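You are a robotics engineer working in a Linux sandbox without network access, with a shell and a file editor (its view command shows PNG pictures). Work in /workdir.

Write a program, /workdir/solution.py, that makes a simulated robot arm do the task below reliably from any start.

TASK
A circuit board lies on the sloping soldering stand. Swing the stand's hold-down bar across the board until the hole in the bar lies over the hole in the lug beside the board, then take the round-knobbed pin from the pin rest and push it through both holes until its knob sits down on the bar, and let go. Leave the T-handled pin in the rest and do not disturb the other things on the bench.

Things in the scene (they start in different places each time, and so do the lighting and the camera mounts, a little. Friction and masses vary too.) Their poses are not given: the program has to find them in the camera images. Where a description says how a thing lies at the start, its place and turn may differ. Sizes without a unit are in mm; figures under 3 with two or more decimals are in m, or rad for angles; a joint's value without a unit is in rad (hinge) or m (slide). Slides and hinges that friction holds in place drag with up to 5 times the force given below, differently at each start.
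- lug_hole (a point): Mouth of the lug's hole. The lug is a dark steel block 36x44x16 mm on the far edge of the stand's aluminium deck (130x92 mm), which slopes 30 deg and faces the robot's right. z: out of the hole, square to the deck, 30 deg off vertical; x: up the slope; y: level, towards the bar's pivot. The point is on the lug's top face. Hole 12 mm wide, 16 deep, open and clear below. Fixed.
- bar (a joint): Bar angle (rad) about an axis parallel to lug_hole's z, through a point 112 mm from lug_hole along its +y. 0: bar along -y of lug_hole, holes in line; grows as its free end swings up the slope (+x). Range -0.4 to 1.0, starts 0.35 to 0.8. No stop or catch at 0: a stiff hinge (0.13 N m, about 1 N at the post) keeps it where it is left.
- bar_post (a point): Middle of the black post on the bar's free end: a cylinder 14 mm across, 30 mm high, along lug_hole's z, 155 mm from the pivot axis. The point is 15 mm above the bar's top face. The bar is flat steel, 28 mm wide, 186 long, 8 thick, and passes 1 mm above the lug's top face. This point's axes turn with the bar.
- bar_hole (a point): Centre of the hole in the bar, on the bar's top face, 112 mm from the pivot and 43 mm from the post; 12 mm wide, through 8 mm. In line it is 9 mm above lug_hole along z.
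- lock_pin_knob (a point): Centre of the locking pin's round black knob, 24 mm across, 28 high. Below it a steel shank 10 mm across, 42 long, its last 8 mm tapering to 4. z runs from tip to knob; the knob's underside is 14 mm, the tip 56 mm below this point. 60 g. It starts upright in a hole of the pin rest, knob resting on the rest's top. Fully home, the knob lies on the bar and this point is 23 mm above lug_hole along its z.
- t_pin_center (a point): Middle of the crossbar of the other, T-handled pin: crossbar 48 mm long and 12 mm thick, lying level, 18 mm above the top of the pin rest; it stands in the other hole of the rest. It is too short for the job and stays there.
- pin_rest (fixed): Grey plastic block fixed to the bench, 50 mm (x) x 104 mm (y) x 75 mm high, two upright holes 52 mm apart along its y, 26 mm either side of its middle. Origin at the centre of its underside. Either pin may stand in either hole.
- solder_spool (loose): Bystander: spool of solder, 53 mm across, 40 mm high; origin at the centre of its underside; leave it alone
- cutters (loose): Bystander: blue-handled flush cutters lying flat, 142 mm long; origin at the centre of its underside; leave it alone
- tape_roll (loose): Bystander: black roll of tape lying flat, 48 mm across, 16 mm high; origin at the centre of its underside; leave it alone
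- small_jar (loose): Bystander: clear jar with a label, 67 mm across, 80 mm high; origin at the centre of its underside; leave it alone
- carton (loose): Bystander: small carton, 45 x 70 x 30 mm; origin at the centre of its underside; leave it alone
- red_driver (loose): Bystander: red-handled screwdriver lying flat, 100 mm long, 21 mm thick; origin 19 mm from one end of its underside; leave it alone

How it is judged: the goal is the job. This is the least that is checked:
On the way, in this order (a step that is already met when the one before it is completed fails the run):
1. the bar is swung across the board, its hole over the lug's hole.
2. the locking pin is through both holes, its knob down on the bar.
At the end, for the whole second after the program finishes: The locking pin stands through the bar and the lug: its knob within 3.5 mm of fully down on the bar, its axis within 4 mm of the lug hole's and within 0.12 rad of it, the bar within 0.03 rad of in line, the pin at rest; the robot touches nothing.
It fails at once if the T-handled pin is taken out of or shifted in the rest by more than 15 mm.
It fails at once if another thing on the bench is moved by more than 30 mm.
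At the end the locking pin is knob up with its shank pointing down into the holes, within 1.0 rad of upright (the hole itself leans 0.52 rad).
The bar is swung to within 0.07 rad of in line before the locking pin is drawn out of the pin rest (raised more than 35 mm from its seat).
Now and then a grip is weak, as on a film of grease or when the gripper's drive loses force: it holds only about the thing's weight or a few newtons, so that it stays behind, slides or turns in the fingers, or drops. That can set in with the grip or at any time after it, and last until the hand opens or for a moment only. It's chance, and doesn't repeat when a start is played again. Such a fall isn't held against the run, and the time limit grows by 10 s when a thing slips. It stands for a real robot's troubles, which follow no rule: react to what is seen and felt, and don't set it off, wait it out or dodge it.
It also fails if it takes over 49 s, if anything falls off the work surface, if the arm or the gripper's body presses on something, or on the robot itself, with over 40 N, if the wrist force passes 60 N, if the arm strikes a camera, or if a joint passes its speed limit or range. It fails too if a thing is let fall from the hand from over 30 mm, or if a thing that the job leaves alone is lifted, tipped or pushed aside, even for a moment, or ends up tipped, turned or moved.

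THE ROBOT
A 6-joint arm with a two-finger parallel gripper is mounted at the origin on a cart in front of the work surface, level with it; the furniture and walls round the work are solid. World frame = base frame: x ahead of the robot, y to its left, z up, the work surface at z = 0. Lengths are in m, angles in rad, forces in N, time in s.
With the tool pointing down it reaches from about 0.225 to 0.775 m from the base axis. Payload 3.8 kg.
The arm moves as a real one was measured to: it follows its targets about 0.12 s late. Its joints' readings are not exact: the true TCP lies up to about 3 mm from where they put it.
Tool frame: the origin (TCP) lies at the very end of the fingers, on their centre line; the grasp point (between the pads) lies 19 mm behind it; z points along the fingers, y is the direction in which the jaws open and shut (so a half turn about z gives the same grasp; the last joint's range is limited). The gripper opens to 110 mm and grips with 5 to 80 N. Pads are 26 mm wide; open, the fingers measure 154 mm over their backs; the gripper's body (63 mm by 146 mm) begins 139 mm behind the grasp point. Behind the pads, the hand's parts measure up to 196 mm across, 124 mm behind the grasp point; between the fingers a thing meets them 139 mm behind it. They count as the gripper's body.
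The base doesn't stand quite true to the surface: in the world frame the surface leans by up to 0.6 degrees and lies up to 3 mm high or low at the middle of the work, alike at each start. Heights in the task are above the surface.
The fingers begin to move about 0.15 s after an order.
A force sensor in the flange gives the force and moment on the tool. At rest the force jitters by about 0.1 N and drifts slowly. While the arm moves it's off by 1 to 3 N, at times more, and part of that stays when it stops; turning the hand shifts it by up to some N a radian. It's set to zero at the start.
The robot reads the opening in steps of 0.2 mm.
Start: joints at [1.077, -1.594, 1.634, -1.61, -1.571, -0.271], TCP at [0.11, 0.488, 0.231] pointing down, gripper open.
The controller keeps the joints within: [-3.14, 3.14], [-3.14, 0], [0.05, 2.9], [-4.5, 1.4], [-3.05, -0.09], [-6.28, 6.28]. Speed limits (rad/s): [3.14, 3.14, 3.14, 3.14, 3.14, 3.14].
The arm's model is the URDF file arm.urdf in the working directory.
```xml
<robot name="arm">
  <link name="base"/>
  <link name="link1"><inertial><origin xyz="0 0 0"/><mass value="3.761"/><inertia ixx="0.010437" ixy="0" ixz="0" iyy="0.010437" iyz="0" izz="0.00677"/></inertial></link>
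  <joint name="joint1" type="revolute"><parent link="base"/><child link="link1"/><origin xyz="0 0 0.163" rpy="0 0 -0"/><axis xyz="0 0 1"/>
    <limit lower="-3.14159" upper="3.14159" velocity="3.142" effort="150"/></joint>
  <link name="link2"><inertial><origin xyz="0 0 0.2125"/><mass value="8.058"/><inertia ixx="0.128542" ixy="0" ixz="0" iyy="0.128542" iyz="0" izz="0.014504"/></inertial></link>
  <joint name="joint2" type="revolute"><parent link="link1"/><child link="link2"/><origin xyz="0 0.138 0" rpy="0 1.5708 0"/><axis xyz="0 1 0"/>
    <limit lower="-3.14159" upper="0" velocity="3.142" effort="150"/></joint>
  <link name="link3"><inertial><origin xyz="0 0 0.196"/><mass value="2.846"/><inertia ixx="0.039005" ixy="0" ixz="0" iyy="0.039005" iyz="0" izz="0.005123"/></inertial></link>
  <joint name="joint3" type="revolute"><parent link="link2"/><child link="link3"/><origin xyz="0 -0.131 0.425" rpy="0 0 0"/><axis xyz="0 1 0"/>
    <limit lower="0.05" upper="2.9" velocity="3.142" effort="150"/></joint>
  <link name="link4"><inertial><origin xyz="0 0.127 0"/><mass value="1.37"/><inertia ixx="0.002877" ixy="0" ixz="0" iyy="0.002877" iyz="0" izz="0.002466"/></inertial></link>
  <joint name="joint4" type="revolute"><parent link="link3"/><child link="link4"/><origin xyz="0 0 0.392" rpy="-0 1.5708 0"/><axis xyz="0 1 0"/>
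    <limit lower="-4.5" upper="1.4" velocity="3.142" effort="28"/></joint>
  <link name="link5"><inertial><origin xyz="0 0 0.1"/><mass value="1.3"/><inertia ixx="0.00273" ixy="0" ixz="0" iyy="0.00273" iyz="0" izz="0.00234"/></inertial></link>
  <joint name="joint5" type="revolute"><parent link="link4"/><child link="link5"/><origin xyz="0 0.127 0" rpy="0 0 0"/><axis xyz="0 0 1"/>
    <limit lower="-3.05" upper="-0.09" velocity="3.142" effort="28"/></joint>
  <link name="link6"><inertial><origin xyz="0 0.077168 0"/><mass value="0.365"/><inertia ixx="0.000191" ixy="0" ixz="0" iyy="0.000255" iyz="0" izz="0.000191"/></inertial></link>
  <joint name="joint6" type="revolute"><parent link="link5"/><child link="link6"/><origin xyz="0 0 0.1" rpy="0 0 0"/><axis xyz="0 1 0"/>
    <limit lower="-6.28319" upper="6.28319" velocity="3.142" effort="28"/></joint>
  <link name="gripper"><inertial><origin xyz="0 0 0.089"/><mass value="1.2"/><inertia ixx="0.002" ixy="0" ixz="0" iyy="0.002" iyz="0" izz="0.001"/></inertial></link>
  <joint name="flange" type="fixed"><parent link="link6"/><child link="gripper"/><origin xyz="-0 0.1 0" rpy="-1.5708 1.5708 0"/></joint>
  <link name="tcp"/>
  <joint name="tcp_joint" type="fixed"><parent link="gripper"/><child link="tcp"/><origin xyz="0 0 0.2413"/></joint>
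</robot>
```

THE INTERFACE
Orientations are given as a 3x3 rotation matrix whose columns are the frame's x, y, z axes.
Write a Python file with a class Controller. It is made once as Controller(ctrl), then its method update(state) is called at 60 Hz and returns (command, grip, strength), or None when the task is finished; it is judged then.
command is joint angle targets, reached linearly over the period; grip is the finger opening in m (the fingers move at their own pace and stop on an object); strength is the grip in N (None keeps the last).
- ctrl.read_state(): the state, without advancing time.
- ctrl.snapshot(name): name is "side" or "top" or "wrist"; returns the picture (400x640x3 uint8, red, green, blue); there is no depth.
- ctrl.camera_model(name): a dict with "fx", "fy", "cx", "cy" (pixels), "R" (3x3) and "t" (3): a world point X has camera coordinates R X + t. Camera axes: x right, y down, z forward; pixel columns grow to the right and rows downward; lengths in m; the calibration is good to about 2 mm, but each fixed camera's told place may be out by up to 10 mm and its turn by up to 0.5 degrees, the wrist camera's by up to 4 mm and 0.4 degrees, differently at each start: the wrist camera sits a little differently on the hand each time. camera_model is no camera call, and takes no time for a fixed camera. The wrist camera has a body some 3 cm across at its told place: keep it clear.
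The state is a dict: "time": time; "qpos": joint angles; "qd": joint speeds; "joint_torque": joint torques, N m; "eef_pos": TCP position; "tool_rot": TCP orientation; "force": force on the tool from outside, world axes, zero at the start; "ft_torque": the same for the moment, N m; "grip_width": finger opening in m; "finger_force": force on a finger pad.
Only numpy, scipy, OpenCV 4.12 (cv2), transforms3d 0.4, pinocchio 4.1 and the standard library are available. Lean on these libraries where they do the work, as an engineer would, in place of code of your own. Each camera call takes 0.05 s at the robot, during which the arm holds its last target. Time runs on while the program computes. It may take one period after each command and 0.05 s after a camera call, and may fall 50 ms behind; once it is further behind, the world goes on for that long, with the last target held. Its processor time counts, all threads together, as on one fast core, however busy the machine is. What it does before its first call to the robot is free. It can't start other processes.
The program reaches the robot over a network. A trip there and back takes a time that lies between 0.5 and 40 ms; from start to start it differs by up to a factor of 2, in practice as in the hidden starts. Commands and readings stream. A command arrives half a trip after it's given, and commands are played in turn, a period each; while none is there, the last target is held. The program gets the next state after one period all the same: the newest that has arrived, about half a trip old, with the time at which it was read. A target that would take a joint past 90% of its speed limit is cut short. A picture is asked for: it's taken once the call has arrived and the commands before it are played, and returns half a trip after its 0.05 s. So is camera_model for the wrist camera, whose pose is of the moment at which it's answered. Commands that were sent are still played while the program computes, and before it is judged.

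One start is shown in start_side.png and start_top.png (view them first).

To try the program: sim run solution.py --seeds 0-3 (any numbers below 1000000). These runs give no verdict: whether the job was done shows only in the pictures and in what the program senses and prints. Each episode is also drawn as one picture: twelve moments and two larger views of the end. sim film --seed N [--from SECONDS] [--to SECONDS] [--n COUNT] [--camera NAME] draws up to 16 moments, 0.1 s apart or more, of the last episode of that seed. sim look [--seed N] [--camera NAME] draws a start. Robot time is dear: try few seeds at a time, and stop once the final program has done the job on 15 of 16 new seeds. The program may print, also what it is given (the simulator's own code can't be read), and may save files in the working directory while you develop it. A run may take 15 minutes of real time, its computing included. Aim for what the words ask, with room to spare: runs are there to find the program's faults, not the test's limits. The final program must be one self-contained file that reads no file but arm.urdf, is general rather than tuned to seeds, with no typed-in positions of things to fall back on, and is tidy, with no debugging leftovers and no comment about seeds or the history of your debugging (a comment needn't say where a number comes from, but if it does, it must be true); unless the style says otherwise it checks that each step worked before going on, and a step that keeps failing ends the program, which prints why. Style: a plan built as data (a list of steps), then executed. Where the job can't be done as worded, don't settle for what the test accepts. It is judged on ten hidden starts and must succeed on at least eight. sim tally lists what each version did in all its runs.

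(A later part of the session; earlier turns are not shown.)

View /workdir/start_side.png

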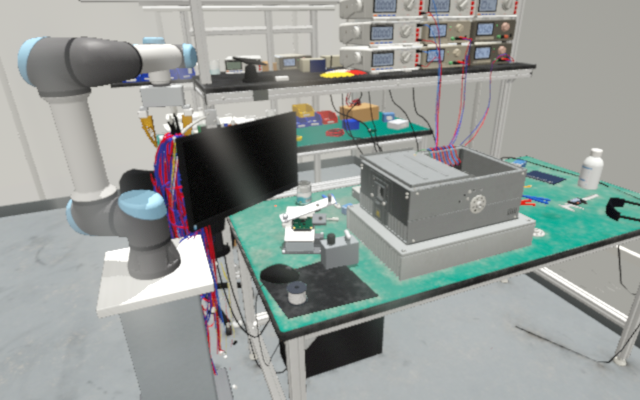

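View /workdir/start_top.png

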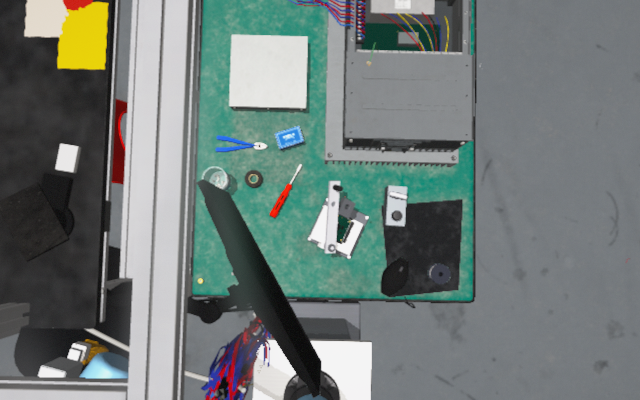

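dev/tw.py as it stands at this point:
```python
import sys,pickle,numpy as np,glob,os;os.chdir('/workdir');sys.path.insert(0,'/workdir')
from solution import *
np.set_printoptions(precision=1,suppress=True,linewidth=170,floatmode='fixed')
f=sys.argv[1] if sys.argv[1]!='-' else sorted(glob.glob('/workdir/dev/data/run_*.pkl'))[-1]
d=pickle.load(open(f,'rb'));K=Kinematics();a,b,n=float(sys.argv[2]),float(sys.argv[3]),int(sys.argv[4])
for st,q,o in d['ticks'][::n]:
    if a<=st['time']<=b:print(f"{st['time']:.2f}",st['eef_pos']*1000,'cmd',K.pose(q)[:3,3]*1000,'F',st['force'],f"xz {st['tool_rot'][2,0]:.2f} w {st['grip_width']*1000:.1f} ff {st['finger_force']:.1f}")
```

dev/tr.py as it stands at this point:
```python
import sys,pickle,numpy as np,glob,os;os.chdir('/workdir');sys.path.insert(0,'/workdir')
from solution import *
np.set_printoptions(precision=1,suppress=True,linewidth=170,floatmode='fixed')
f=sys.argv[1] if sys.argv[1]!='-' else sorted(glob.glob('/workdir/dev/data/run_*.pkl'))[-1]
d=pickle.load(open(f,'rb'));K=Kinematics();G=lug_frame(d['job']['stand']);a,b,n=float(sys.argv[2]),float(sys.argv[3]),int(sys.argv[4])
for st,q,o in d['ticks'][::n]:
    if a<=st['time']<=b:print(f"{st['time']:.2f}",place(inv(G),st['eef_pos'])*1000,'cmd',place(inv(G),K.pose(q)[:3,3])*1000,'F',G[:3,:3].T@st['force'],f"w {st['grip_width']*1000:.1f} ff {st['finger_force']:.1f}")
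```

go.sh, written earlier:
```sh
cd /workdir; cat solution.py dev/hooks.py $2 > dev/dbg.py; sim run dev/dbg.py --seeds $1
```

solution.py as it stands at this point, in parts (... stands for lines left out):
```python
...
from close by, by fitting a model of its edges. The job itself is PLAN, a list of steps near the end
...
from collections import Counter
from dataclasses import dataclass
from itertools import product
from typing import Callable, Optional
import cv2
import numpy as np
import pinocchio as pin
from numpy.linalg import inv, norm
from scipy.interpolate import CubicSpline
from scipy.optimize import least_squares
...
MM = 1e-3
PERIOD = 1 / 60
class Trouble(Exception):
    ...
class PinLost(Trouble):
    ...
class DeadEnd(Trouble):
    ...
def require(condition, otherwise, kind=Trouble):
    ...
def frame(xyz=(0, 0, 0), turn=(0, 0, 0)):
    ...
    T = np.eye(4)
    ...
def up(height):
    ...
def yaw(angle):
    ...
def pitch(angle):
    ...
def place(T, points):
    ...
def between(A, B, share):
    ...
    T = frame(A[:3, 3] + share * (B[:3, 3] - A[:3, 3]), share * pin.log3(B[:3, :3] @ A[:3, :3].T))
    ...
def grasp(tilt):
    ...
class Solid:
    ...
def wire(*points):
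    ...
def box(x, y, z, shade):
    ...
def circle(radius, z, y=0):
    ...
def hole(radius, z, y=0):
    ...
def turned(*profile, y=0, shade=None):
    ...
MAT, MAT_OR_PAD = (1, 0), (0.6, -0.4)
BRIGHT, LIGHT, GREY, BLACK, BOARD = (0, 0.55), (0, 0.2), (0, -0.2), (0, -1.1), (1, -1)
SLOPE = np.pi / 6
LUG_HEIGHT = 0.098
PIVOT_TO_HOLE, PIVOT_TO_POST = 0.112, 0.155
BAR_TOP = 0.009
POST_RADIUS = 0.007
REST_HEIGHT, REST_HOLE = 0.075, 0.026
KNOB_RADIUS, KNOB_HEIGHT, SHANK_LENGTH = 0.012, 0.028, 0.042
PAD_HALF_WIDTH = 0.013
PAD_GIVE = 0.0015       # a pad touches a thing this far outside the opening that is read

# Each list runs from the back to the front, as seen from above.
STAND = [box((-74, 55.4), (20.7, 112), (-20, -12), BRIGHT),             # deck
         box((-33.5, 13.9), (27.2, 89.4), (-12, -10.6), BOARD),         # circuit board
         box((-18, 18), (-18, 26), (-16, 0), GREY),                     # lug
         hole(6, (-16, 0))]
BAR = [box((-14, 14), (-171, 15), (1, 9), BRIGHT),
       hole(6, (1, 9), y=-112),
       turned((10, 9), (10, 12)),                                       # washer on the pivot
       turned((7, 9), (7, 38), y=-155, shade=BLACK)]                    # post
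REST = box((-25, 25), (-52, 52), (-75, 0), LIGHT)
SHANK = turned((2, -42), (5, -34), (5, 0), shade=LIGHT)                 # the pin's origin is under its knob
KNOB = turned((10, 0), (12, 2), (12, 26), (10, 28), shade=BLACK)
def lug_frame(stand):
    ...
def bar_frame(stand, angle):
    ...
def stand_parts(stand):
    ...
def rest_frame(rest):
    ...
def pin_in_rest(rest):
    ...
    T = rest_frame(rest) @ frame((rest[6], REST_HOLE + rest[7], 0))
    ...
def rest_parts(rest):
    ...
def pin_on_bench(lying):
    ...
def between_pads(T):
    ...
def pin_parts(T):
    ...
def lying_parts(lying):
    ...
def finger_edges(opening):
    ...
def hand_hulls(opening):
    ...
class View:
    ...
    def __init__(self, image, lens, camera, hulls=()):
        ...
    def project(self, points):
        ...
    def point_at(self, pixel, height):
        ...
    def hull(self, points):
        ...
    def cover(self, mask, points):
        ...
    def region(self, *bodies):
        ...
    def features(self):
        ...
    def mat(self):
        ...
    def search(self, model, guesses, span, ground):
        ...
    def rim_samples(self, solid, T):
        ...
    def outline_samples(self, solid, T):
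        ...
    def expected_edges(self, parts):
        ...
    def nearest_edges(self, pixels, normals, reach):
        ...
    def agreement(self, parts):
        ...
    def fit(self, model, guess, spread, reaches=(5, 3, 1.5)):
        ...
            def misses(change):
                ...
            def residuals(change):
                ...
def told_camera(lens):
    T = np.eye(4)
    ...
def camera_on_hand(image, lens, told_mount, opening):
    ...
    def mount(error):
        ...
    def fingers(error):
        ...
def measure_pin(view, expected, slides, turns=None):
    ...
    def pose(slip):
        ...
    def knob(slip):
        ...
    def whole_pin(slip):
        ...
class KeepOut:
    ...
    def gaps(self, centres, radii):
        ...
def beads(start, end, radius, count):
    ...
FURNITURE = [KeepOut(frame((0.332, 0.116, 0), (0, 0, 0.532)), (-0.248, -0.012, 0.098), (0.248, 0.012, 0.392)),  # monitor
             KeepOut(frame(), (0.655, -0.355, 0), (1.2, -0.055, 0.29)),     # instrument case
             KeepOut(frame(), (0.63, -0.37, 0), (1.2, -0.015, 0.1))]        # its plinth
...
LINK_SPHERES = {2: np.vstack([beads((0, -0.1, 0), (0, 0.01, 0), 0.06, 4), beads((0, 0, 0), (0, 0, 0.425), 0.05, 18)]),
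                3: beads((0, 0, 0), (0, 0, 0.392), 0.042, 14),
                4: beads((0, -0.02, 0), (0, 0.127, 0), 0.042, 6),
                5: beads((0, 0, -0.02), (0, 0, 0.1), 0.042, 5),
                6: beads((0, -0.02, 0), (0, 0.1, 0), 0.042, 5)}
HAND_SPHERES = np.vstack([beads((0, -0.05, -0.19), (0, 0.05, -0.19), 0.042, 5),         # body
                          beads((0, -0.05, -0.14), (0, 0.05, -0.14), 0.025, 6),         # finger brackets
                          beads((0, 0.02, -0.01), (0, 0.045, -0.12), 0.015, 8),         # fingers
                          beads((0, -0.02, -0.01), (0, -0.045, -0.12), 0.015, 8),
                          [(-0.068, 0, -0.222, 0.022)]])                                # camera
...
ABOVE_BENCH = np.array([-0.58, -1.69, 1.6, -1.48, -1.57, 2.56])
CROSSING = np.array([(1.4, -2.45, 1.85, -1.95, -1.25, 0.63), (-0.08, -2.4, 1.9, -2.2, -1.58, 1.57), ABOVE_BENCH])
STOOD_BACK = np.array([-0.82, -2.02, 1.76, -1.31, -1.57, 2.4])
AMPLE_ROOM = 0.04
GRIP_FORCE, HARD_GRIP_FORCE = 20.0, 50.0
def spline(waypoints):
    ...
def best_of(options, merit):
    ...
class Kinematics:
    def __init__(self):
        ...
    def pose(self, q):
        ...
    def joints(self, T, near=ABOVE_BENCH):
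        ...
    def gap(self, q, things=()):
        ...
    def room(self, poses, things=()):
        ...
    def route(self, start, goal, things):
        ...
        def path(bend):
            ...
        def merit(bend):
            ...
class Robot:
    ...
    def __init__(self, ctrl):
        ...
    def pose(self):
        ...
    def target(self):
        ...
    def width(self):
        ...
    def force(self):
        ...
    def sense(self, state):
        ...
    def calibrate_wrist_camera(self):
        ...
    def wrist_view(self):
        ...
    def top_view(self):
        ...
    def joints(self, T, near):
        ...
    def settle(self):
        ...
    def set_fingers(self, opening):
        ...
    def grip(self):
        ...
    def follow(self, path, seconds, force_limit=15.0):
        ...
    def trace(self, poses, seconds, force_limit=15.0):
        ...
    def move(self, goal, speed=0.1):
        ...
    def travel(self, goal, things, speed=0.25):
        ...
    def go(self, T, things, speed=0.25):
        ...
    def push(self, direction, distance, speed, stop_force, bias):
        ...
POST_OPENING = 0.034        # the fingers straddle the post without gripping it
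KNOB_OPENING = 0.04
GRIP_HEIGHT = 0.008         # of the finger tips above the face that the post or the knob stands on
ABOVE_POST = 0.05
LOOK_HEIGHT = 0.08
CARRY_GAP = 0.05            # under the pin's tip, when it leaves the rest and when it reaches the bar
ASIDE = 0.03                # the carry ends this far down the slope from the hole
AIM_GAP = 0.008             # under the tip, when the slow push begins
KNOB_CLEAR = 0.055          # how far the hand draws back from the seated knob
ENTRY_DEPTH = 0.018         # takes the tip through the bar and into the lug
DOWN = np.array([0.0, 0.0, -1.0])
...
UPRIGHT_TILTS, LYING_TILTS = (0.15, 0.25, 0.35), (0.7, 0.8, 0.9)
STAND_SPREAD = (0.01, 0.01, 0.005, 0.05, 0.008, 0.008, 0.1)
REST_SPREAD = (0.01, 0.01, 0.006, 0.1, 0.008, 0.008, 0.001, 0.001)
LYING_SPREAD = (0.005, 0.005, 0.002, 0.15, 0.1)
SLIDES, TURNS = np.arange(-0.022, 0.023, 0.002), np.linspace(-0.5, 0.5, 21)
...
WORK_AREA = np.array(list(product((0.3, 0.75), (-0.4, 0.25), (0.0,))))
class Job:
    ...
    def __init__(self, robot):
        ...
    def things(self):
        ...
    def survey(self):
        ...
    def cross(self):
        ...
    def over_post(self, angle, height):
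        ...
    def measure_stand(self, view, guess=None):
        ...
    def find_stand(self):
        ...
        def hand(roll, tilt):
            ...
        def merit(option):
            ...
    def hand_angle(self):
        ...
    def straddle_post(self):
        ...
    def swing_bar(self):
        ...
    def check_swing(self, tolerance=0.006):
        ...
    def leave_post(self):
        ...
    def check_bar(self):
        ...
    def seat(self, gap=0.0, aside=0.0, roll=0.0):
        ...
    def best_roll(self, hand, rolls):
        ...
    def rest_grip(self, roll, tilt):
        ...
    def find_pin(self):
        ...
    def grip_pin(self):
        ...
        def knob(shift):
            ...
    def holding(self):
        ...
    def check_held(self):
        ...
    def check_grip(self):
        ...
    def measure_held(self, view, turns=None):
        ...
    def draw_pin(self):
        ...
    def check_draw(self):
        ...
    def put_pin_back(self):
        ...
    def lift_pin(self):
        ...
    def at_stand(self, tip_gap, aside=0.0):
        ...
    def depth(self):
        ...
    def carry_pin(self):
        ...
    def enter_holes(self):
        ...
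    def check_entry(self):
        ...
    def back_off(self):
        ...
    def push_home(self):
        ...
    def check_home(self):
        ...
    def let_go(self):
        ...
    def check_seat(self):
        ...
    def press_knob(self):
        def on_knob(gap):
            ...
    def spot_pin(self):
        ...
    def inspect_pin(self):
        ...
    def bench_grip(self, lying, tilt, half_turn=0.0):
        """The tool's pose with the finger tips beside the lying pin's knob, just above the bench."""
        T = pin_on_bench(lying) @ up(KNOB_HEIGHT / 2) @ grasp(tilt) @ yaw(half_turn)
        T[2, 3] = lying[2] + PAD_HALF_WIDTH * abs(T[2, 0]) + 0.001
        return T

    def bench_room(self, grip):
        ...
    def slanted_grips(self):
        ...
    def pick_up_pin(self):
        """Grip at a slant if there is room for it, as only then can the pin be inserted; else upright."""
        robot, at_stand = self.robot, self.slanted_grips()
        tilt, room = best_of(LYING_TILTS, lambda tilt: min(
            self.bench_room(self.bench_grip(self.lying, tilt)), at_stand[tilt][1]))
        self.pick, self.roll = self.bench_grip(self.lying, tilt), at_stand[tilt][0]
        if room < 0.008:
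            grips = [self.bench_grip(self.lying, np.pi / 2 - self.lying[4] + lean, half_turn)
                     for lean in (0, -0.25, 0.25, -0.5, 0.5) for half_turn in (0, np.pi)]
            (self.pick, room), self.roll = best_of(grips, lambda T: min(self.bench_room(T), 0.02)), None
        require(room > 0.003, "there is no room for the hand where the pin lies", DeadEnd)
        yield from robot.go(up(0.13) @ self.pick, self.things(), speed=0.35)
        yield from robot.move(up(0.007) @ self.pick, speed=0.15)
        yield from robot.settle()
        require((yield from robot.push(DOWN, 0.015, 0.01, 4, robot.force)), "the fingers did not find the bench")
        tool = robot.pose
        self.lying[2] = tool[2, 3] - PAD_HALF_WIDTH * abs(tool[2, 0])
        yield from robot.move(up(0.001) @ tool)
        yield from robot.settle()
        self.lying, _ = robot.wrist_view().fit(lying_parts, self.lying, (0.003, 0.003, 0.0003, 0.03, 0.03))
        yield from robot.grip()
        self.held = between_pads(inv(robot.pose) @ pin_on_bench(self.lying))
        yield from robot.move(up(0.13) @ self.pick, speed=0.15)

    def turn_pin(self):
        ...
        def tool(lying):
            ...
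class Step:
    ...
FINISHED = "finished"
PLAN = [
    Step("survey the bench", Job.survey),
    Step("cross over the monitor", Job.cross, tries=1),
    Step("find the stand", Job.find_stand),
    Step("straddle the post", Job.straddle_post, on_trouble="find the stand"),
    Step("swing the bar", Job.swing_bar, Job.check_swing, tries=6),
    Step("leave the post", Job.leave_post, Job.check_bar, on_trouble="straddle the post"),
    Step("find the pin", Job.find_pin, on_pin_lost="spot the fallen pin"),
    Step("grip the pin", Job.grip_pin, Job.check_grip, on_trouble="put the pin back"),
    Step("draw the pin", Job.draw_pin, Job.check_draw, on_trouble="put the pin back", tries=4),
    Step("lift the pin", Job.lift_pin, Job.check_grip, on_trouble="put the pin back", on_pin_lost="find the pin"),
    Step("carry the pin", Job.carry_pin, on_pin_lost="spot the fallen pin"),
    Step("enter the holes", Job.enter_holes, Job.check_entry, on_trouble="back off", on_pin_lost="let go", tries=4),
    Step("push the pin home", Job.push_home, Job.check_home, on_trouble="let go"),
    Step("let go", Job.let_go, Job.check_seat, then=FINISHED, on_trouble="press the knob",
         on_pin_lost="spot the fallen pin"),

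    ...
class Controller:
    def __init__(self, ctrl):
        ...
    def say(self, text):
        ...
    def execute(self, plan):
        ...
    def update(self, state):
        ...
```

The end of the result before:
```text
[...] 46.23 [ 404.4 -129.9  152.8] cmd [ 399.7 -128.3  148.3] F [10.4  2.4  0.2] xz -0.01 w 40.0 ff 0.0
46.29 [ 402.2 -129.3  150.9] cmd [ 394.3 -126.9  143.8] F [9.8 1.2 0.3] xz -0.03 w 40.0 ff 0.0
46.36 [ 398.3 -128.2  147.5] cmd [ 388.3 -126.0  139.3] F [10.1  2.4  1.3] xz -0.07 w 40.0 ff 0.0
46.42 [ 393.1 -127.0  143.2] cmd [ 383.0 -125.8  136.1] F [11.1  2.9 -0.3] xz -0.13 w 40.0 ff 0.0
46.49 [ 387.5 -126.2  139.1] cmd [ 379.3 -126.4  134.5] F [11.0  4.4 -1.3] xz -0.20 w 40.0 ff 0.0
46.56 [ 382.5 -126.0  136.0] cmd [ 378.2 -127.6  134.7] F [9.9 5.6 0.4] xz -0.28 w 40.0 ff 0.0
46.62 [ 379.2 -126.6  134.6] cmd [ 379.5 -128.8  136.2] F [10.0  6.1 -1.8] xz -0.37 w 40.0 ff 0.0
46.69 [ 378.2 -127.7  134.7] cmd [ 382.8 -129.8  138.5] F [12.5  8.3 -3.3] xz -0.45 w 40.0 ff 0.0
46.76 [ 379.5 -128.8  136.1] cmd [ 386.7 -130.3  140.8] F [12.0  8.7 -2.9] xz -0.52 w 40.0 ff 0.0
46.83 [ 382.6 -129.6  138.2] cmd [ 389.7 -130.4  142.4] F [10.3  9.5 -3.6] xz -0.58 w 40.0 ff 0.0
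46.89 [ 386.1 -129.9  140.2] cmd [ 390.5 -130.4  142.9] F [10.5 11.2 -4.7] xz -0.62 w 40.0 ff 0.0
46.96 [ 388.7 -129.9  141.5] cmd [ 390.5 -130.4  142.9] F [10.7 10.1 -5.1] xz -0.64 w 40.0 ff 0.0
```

```bash
cd /workdir && python3 dev/tw.py - 47 52 4 | head -90; python3 - <<'E'
import pickle,glob
d=pickle.load(open(sorted(glob.glob('dev/data/run_*.pkl'))[-1],'rb'))
print(d['job']['lying'], d['job']['pick'], d['job']['roll'], d['job']['stand'])
E
```

```text
[ 0.39052609 -0.13036967  0.00333508  0.80383279  0.05582469] [[ 5.24011464e-01  7.20021145e-01 -4.54952236e-01  3.90526089e-01]
 [ 5.43696489e-01 -6.93952125e-01 -4.72042981e-01 -1.30369675e-01]
 [-6.55595998e-01  9.24745295e-17 -7.55111837e-01  1.28578266e-02]
 [ 0.00000000e+00  0.00000000e+00  0.00000000e+00  1.00000000e+00]] -1.7200000000000002 [ 0.52190949  0.04020327  0.10104661 -0.27939487 -0.01014745 -0.02578783
  0.00225978]
```

```bash
cd /workdir && python3 - <<'E'
s=open('solution.py').read()
s=s.replace('''        T[2, 3] = lying[2] + PAD_HALF_WIDTH * abs(T[2, 0]) + 0.001
''','''        T[2, 3] = lying[2] + 0.003
''')
s=s.replace('''        yield from robot.move(up(0.007) @ self.pick, speed=0.15)
        yield from robot.settle()
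        require((yield from robot.push(DOWN, 0.015, 0.01, 4, robot.force)), "the fingers did not find the bench")
        tool = robot.pose
        self.lying[2] = tool[2, 3] - PAD_HALF_WIDTH * abs(tool[2, 0])
        yield from robot.move(up(0.001) @ tool)
        yield from robot.settle()
        self.lying, _ = robot.wrist_view().fit(lying_parts, self.lying, (0.003, 0.003, 0.0003, 0.03, 0.03))
''','''        yield from robot.move(up(0.012) @ self.pick, speed=0.15)
        yield from robot.settle()
        if (yield from robot.push(DOWN, 0.012, 0.015, 4, robot.force)):
            yield from robot.move(up(0.001) @ robot.pose)
        yield from robot.settle()
        self.lying, _ = robot.wrist_view().fit(lying_parts, self.lying, (0.003, 0.003, 0.001, 0.03, 0.03))
''')
s=s.replace("PAD_HALF_WIDTH = 0.013\n","")
open('solution.py','w').write(s)
E
grep -n PAD_HALF solution.py dev/*.py | grep -v dbg.py; python3 dev/dry.py drop 2>&1 | tail -15
(echo "SPOT=(0.43,-0.13);LEAN=(-0.07,0.07,0)"; cat dev/drop2.py) > dev/x.py; bash dev/go.sh 8 dev/x.py
```

```text
25 [ 0.605  0.085 -0.524] [ 0.543 -0.037  0.002 -0.497  0.19 ] t 37.6 gap 33 at 16.1 vmax 2.05 tilt 0.90 -1.72 | done
26 [ 0.565 -0.002 -0.316] [ 0.492 -0.103  0.002  2.133  0.19 ] t 39.1 gap 20 at 7.9 vmax 2.05 tilt 0.90 -1.56 | done
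27 [ 0.546 -0.039 -0.558] [ 0.554 -0.109  0.002 -2.451  0.19 ] t 17.8 gap 33 at 16.5 vmax 2.05 tilt 0.35 None |  pick up the fallen pin: there is no room for the hand where the pin lies
28 [ 0.586  0.042 -0.67 ] [ 0.548 -0.114  0.002 -1.174  0.19 ] t 22.0 gap 14 at 18.9 vmax 2.05 tilt 1.88 None |  turn the fallen pin: there is no place to lay the pin down with room to grip it
29 [ 0.492 -0.018 -0.567] [ 0.42  -0.1    0.002  1.628  0.19 ] t 38.6 gap 33 at 16.3 vmax 2.05 tilt 0.90 -1.56 | done
30 [ 0.553 -0.041 -0.41 ] [ 0.519 -0.163  0.002  0.002  0.19 ] t 17.4 gap 32 at 8.4 vmax 2.05 tilt 0.35 None |  pick up the fallen pin: there is no room for the hand where the pin lies
31 [ 0.553 -0.039 -0.464] [ 0.558 -0.149  0.002  0.038  0.   ] t 17.7 gap 33 at 16.5 vmax 2.05 tilt 0.35 None |  pick up the fallen pin: there is no room for the hand where the pin lies
32 [ 0.571 -0.017 -0.534] [ 0.51  -0.111  0.002  0.161  0.19 ] t 17.1 gap 20 at 7.6 vmax 2.05 tilt 0.35 None |  pick up the fallen pin: there is no room for the hand where the pin lies
33 [ 0.543  0.031 -0.565] [ 0.512 -0.068  0.002  2.179  0.   ] t 39.4 gap 33 at 16.1 vmax 2.05 tilt 0.80 -1.56 | done
34 [ 0.579 -0.028 -0.318] [ 0.637 -0.146  0.002 -0.675  0.19 ] t 17.2 gap 10 at 8.2 vmax 2.05 tilt 0.35 None |  pick up the fallen pin: there is no room for the hand where the pin lies
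35 [ 0.53   0.063 -0.193] [ 0.51  -0.088  0.002  0.787  0.   ] t 37.5 gap 33 at 15.9 vmax 2.05 tilt 0.70 -1.72 | done
36 [ 0.559  0.046 -0.491] [ 0.503 -0.091  0.002 -0.656  0.19 ] t 38.4 gap 33 at 16.7 vmax 2.05 tilt 0.70 -1.56 | done
37 [ 0.544  0.022 -0.343] [ 0.582 -0.119  0.002 -0.881  0.19 ] t 42.1 gap 18 at 20.7 vmax 2.05 tilt 0.80 -1.56 | done
38 [ 0.527  0.007 -0.376] [ 0.482 -0.109  0.002  0.024  0.   ] t 37.7 gap 33 at 16.2 vmax 2.05 tilt 0.90 -1.72 | done
39 [ 0.546 -0.058 -0.524] [ 0.564 -0.172  0.002  1.559  0.   ] t 17.3 gap 27 at 11.0 vmax 2.05 tilt 0.35 None |  pick up the fallen pin: there is no room for the hand where the pin lies
seed 8: stopped at 49.00 s: out of time (49.0 s, 1.38 s of it while the program computed)
  peaks (forces smoothed over 0.04 s; joint_speed as a share of its limit): {'wrist_N': 13.73, 'joint_speed': 0.65}
  printed:
      0.0 > survey the bench
       t=0.0 view 0 fit fingers share 1.00 cpu 0.02 [2.6, 0.5, -0.0, 3.1, -3.3, 0.2]
       t=0.0 view 1 fit stand_parts share 0.94 cpu 0.02 [520.1, 37.6, 99.2, -278.5, -1.3, 1.7, 731.9]
      0.3 > cross over the monitor
      4.1 > find the stand
       view 2 search stand_parts 0.63 cpu 0.28 [0.524, 0.042, 0.099, -0.278, -0.001, 0.002, 0.732]
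       t=5.6 view 2 fit stand_parts share 0.95 cpu 0.04 [523.9, 40.8, 101.4, -273.5, -1.8, -18.5, 742.1]
      5.6 > straddle the post
      7.1 > swing the bar
       t=9.9 view 3 fit stand_parts share 0.95 cpu 0.04 [521.8, 40.3, 100.6, -279.4, -12.6, -24.8, 7.3]
      9.9 s  swing the bar: the bar is 0.007 rad out of line
      9.9 > swing the bar
       t=10.6 view 4 fit stand_parts share 0.95 cpu 0.04 [521.6, 40.3, 100.8, -279.7, -11.1, -24.9, 2.2]
     10.6 > leave the post
       t=11.8 view 5 fit stand_parts share 0.98 cpu 0.04 [521.9, 40.2, 101.0, -279.1, -9.7, -25.1, 2.3]
     11.8 > find the pin
       view 6 search rest_parts 0.83 cpu 0.05 [0.516, -0.218, 0.075, 1.421, 0.0, 0.0, 0.0, 0.0]
       t=13.4 view 6 fit rest_parts share 1.00 cpu 0.02 [513.0, -217.7, 80.9, 1424.1, -2.6, -7.5, 0.1, 0.3]
     13.4 > grip the pin
       t=15.3 view 7 fit knob share 1.00 cpu 0.01 [0.1, 0.2]
     15.3 > draw the pin
       t=16.2 view 8 fit knob share 0.80 cpu 0.00 [0.2, 0.1, -0.3, -2.1]
          held moved [0.0, 0.0, 0.0] turn 0.000 roll 0.0 tilt 0.25
     16.2 > lift the pin
     20.9 s  carry the pin: injected topple
     20.9 > spot the fallen pin
     22.6 > inspect the fallen pin
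       view 10 search lying_parts 0.64 cpu 0.06 [0.485, -0.081, 0.003, -1.767, 0.1]
       t=24.0 view 10 fit lying_parts share 0.53 cpu 0.02 [486.7, -83.2, 3.7, -1630.8, 211.9]
       view 10 search lying_parts 0.76 cpu 0.06 [0.486, -0.083, 0.003, -0.982, 0.1]
       t=24.0 view 10 fit lying_parts share 0.33 cpu 0.02 [485.0, -81.5, 4.0, -1078.5, 135.1]
       view 10 search lying_parts 1.10 cpu 0.06 [0.486, -0.08, 0.003, 0.785, 0.1]
       t=24.0 view 10 fit lying_parts share 1.00 cpu 0.01 [485.0, -81.6, 3.2, 770.3, 41.2]
       view 10 search lying_parts 0.52 cpu 0.06 [0.487, -0.083, 0.003, 2.553, 0.1]
       t=24.0 view 10 fit lying_parts share 0.41 cpu 0.02 [484.9, -81.9, 1.8, 2570.1, -103.8]
     24.0 > pick up the fallen pin
       t=27.8 view 11 fit lying_parts share 0.89 cpu 0.02 [484.4, -81.6, 4.5, 763.8, 55.0]
     29.4 > turn the fallen pin
     34.2 > inspect the fallen pin
       view 12 search lying_parts 0.69 cpu 0.15 [0.391, -0.13, 0.004, -1.767, 0.1]
       t=35.5 view 12 fit lying_parts share 0.45 cpu 0.04 [394.6, -130.8, 4.7, -1717.7, 189.6]
       view 12 search lying_parts 0.72 cpu 0.10 [0.394, -0.13, 0.004, -1.374, 0.1]
       t=35.5 view 12 fit lying_parts share 0.36 cpu 0.03 [393.9, -131.8, 3.4, -1409.5, 151.3]
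       view 12 search lying_parts 1.16 cpu 0.10 [0.391, -0.13, 0.004, 0.785, 0.1]
       t=35.5 view 12 fit lying_parts share 1.00 cpu 0.02 [391.4, -130.6, 3.6, 772.9, 58.9]
       view 12 search lying_parts 0.61 cpu 0.09 [0.391, -0.13, 0.004, 2.553, 0.1]
       t=35.5 view 12 fit lying_parts share 0.34 cpu 0.03 [391.6, -132.0, 4.7, 2517.6, -34.9]
     35.5 > pick up the fallen pin
       t=39.5 view 13 fit lying_parts share 0.97 cpu 0.02 [390.9, -128.9, 3.1, 756.5, 36.5]
     41.1 > carry the rescued pin
       t=43.9 view 14 fit knob share 1.00 cpu 0.01 [0.2, 0.4, -0.6, 1.1]
       t=43.9 view 14 fit whole_pin share 1.00 cpu 0.01 [0.5, 1.0, -0.6, 4.3]
          held moved [0.0, 0.0, 0.0] turn 0.000 roll -1.72 tilt 0.82
       t=43.9 view 14 fit stand_parts share 0.70 cpu 0.06 [520.3, 41.8, 98.8, -287.6, 20.6, -5.9, 23.5]
     43.9 > enter the holes
       t=46.5 view 15 fit knob share 1.00 cpu 0.01 [0.2, 0.4, -0.7, 1.2]
          held moved [0.0, 0.0, 0.0] turn 0.000 roll -1.72 tilt 0.82
     46.5 > push the pin home
       log dev/data/run_220550404.pkl
     48.5 > let go
seed 8 drawn, picture: /workdir/pics/film_21_8.png
1 run
```

View /workdir/pics/film_21_8.png

```bash
cd /workdir && python3 dev/tr.py - 44 47.2 5
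```

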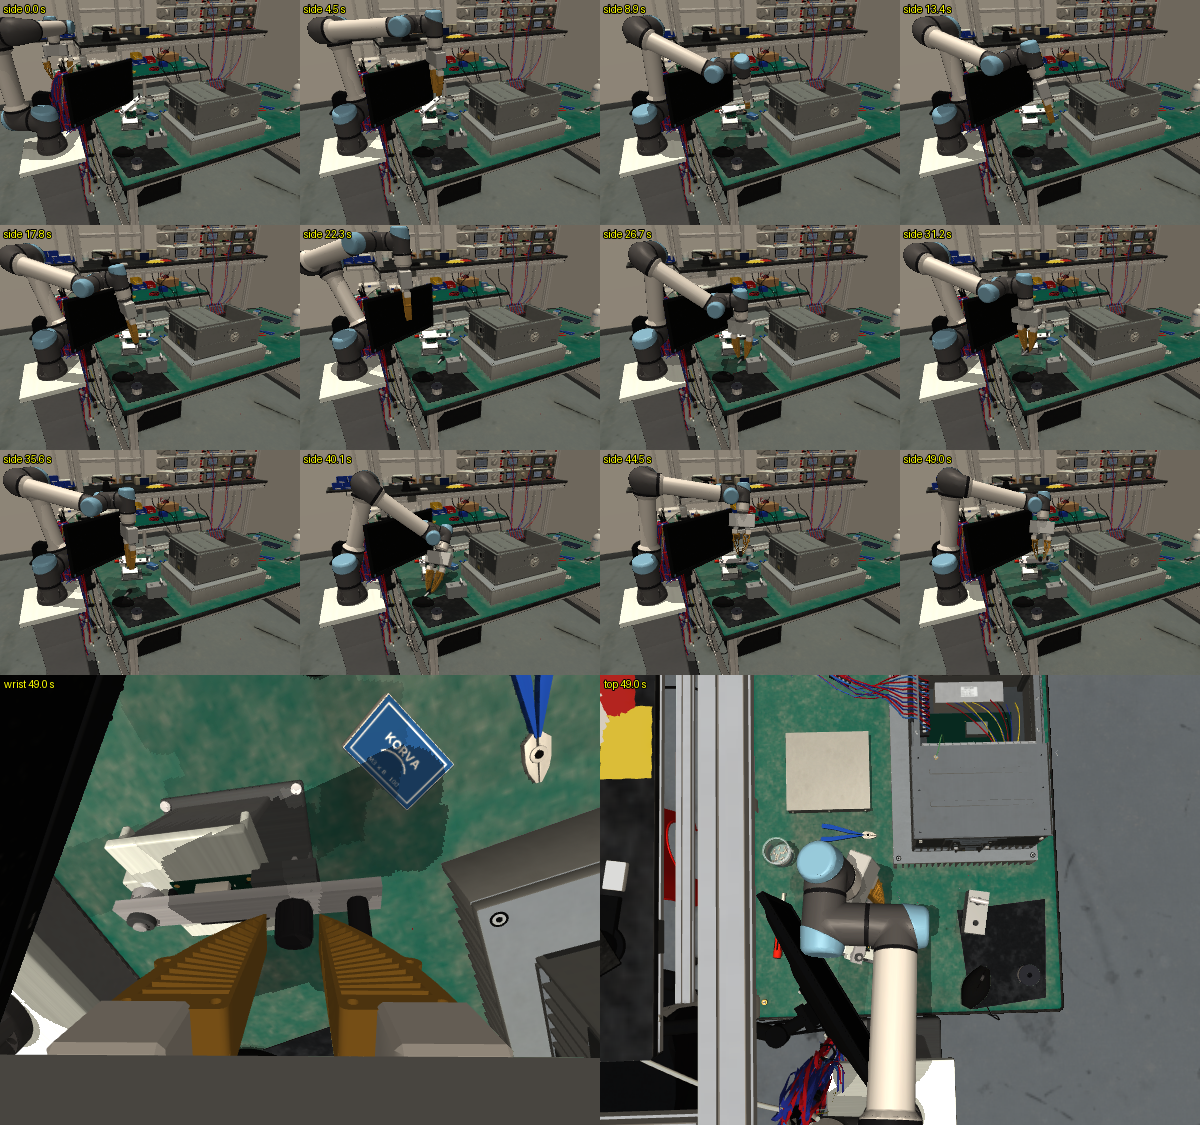

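```text
44.00 [-35.5   0.7 117.0] cmd [-35.4   0.7 116.8] F [1.5 0.8 0.2] w 21.3 ff 20.0
44.08 [-35.4   0.7 116.8] cmd [-33.9   0.7 114.4] F [2.1 0.7 0.7] w 21.3 ff 20.0
44.17 [-34.5   0.7 115.5] cmd [-31.1   0.8 109.7] F [2.1 1.0 0.7] w 21.3 ff 20.0
44.25 [-32.5   0.7 111.9] cmd [-27.4   0.8 103.6] F [1.7 0.9 0.3] w 21.3 ff 20.0
44.33 [-29.4   0.8 106.7] cmd [-23.3   0.9  96.6] F [ 1.2 -0.0  0.7] w 21.3 ff 20.0
44.42 [-25.5   0.9 100.4] cmd [-19.0   1.0  89.4] F [ 2.0  0.9 -0.2] w 21.3 ff 20.0
44.50 [-21.4   1.0  93.4] cmd [-14.9   1.1  82.7] F [ 0.5  1.2 -0.1] w 21.3 ff 20.0
44.58 [-17.3   1.1  86.5] cmd [-11.6   1.2  77.0] F [ 2.1 -0.8 -0.7] w 21.3 ff 20.0
44.67 [-13.7   1.2  80.4] cmd [-9.3  1.2 73.2] F [ 3.3  0.1 -0.1] w 21.3 ff 20.0
44.75 [-10.8   1.3  75.6] cmd [-8.4  1.3 71.8] F [3.1 0.2 0.8] w 21.3 ff 20.0
44.83 [-9.2  1.3 72.8] cmd [-8.4  1.3 70.3] F [2.3 1.2 0.1] w 21.3 ff 20.0
44.92 [-8.6  1.3 71.1] cmd [-8.4  1.3 68.8] F [2.1 1.1 0.4] w 21.3 ff 20.0
45.00 [-8.5  1.3 69.6] cmd [-8.4  1.3 67.3] F [1.8 0.9 0.6] w 21.3 ff 20.0
45.08 [-8.4  1.3 68.1] cmd [-8.4  1.3 65.8] F [1.8 0.9 0.8] w 21.3 ff 20.0
45.17 [-8.5  1.3 66.5] cmd [-8.4  1.3 64.3] F [1.9 0.5 0.3] w 21.3 ff 20.0
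45.25 [-8.5  1.3 65.1] cmd [-8.4  1.3 62.8] F [1.7 0.6 0.7] w 21.3 ff 20.0
45.33 [-8.4  1.3 63.6] cmd [-8.4  1.3 61.3] F [ 1.5  0.5 -0.1] w 21.3 ff 20.0
45.42 [-8.4  1.3 62.1] cmd [-8.4  1.3 59.8] F [ 2.0  1.0 -0.2] w 21.3 ff 20.0
45.50 [-8.5  1.3 60.6] cmd [-8.4  1.3 58.3] F [1.4 0.8 0.1] w 21.3 ff 20.0
45.58 [-8.4  1.3 59.0] cmd [-8.4  1.3 56.8] F [2.4 0.3 0.1] w 21.3 ff 20.0
45.67 [-8.4  1.3 57.5] cmd [-8.4  1.3 55.3] F [2.9 0.9 0.2] w 21.3 ff 20.0
45.75 [-8.4  1.3 56.1] cmd [-8.4  1.3 53.8] F [2.9 0.8 0.9] w 21.3 ff 20.0
45.83 [-8.4  1.3 54.6] cmd [-8.4  1.3 52.3] F [3.5 1.3 1.4] w 21.3 ff 20.0
45.92 [-8.3  1.3 53.0] cmd [-8.4  1.3 50.8] F [3.5 0.6 0.8] w 21.3 ff 20.0
46.00 [-8.3  1.3 51.5] cmd [-8.4  1.3 49.3] F [3.3 0.7 0.8] w 21.3 ff 20.0
46.08 [-8.3  1.3 50.0] cmd [-8.4  1.3 47.8] F [3.9 1.1 0.5] w 21.3 ff 20.0
46.17 [-8.3  1.3 48.5] cmd [-8.4  1.3 46.3] F [3.3 0.4 0.6] w 21.3 ff 20.0
46.25 [-8.3  1.3 47.0] cmd [-8.4  1.3 45.7] F [3.6 0.8 0.6] w 21.3 ff 20.0
46.33 [-8.3  1.3 46.0] cmd [-8.4  1.3 45.7] F [3.7 0.9 0.0] w 21.3 ff 20.0
46.42 [-8.3  1.3 45.7] cmd [-8.4  1.3 45.7] F [3.8 0.5 0.3] w 21.3 ff 20.0
46.50 [-8.2  1.3 45.6] cmd [-8.4  1.3 45.7] F [3.9 0.7 0.3] w 21.3 ff 20.0
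46.64 [-8.3  1.3 45.5] cmd [-8.4  1.3 44.3] F [3.8 0.8 0.6] w 21.3 ff 20.0
46.73 [-8.2  1.2 44.8] cmd [-8.4  1.3 42.7] F [ 4.6  1.0 -0.0] w 21.3 ff 20.0
46.81 [-8.2  1.3 43.5] cmd [-8.4  1.3 41.0] F [4.2 0.7 0.6] w 21.3 ff 20.0
46.89 [-8.2  1.2 41.8] cmd [-8.4  1.3 39.3] F [4.6 1.0 0.3] w 21.3 ff 20.0
46.98 [-8.2  1.3 40.2] cmd [-8.4  1.3 37.7] F [4.2 0.9 0.6] w 21.3 ff 20.0
```

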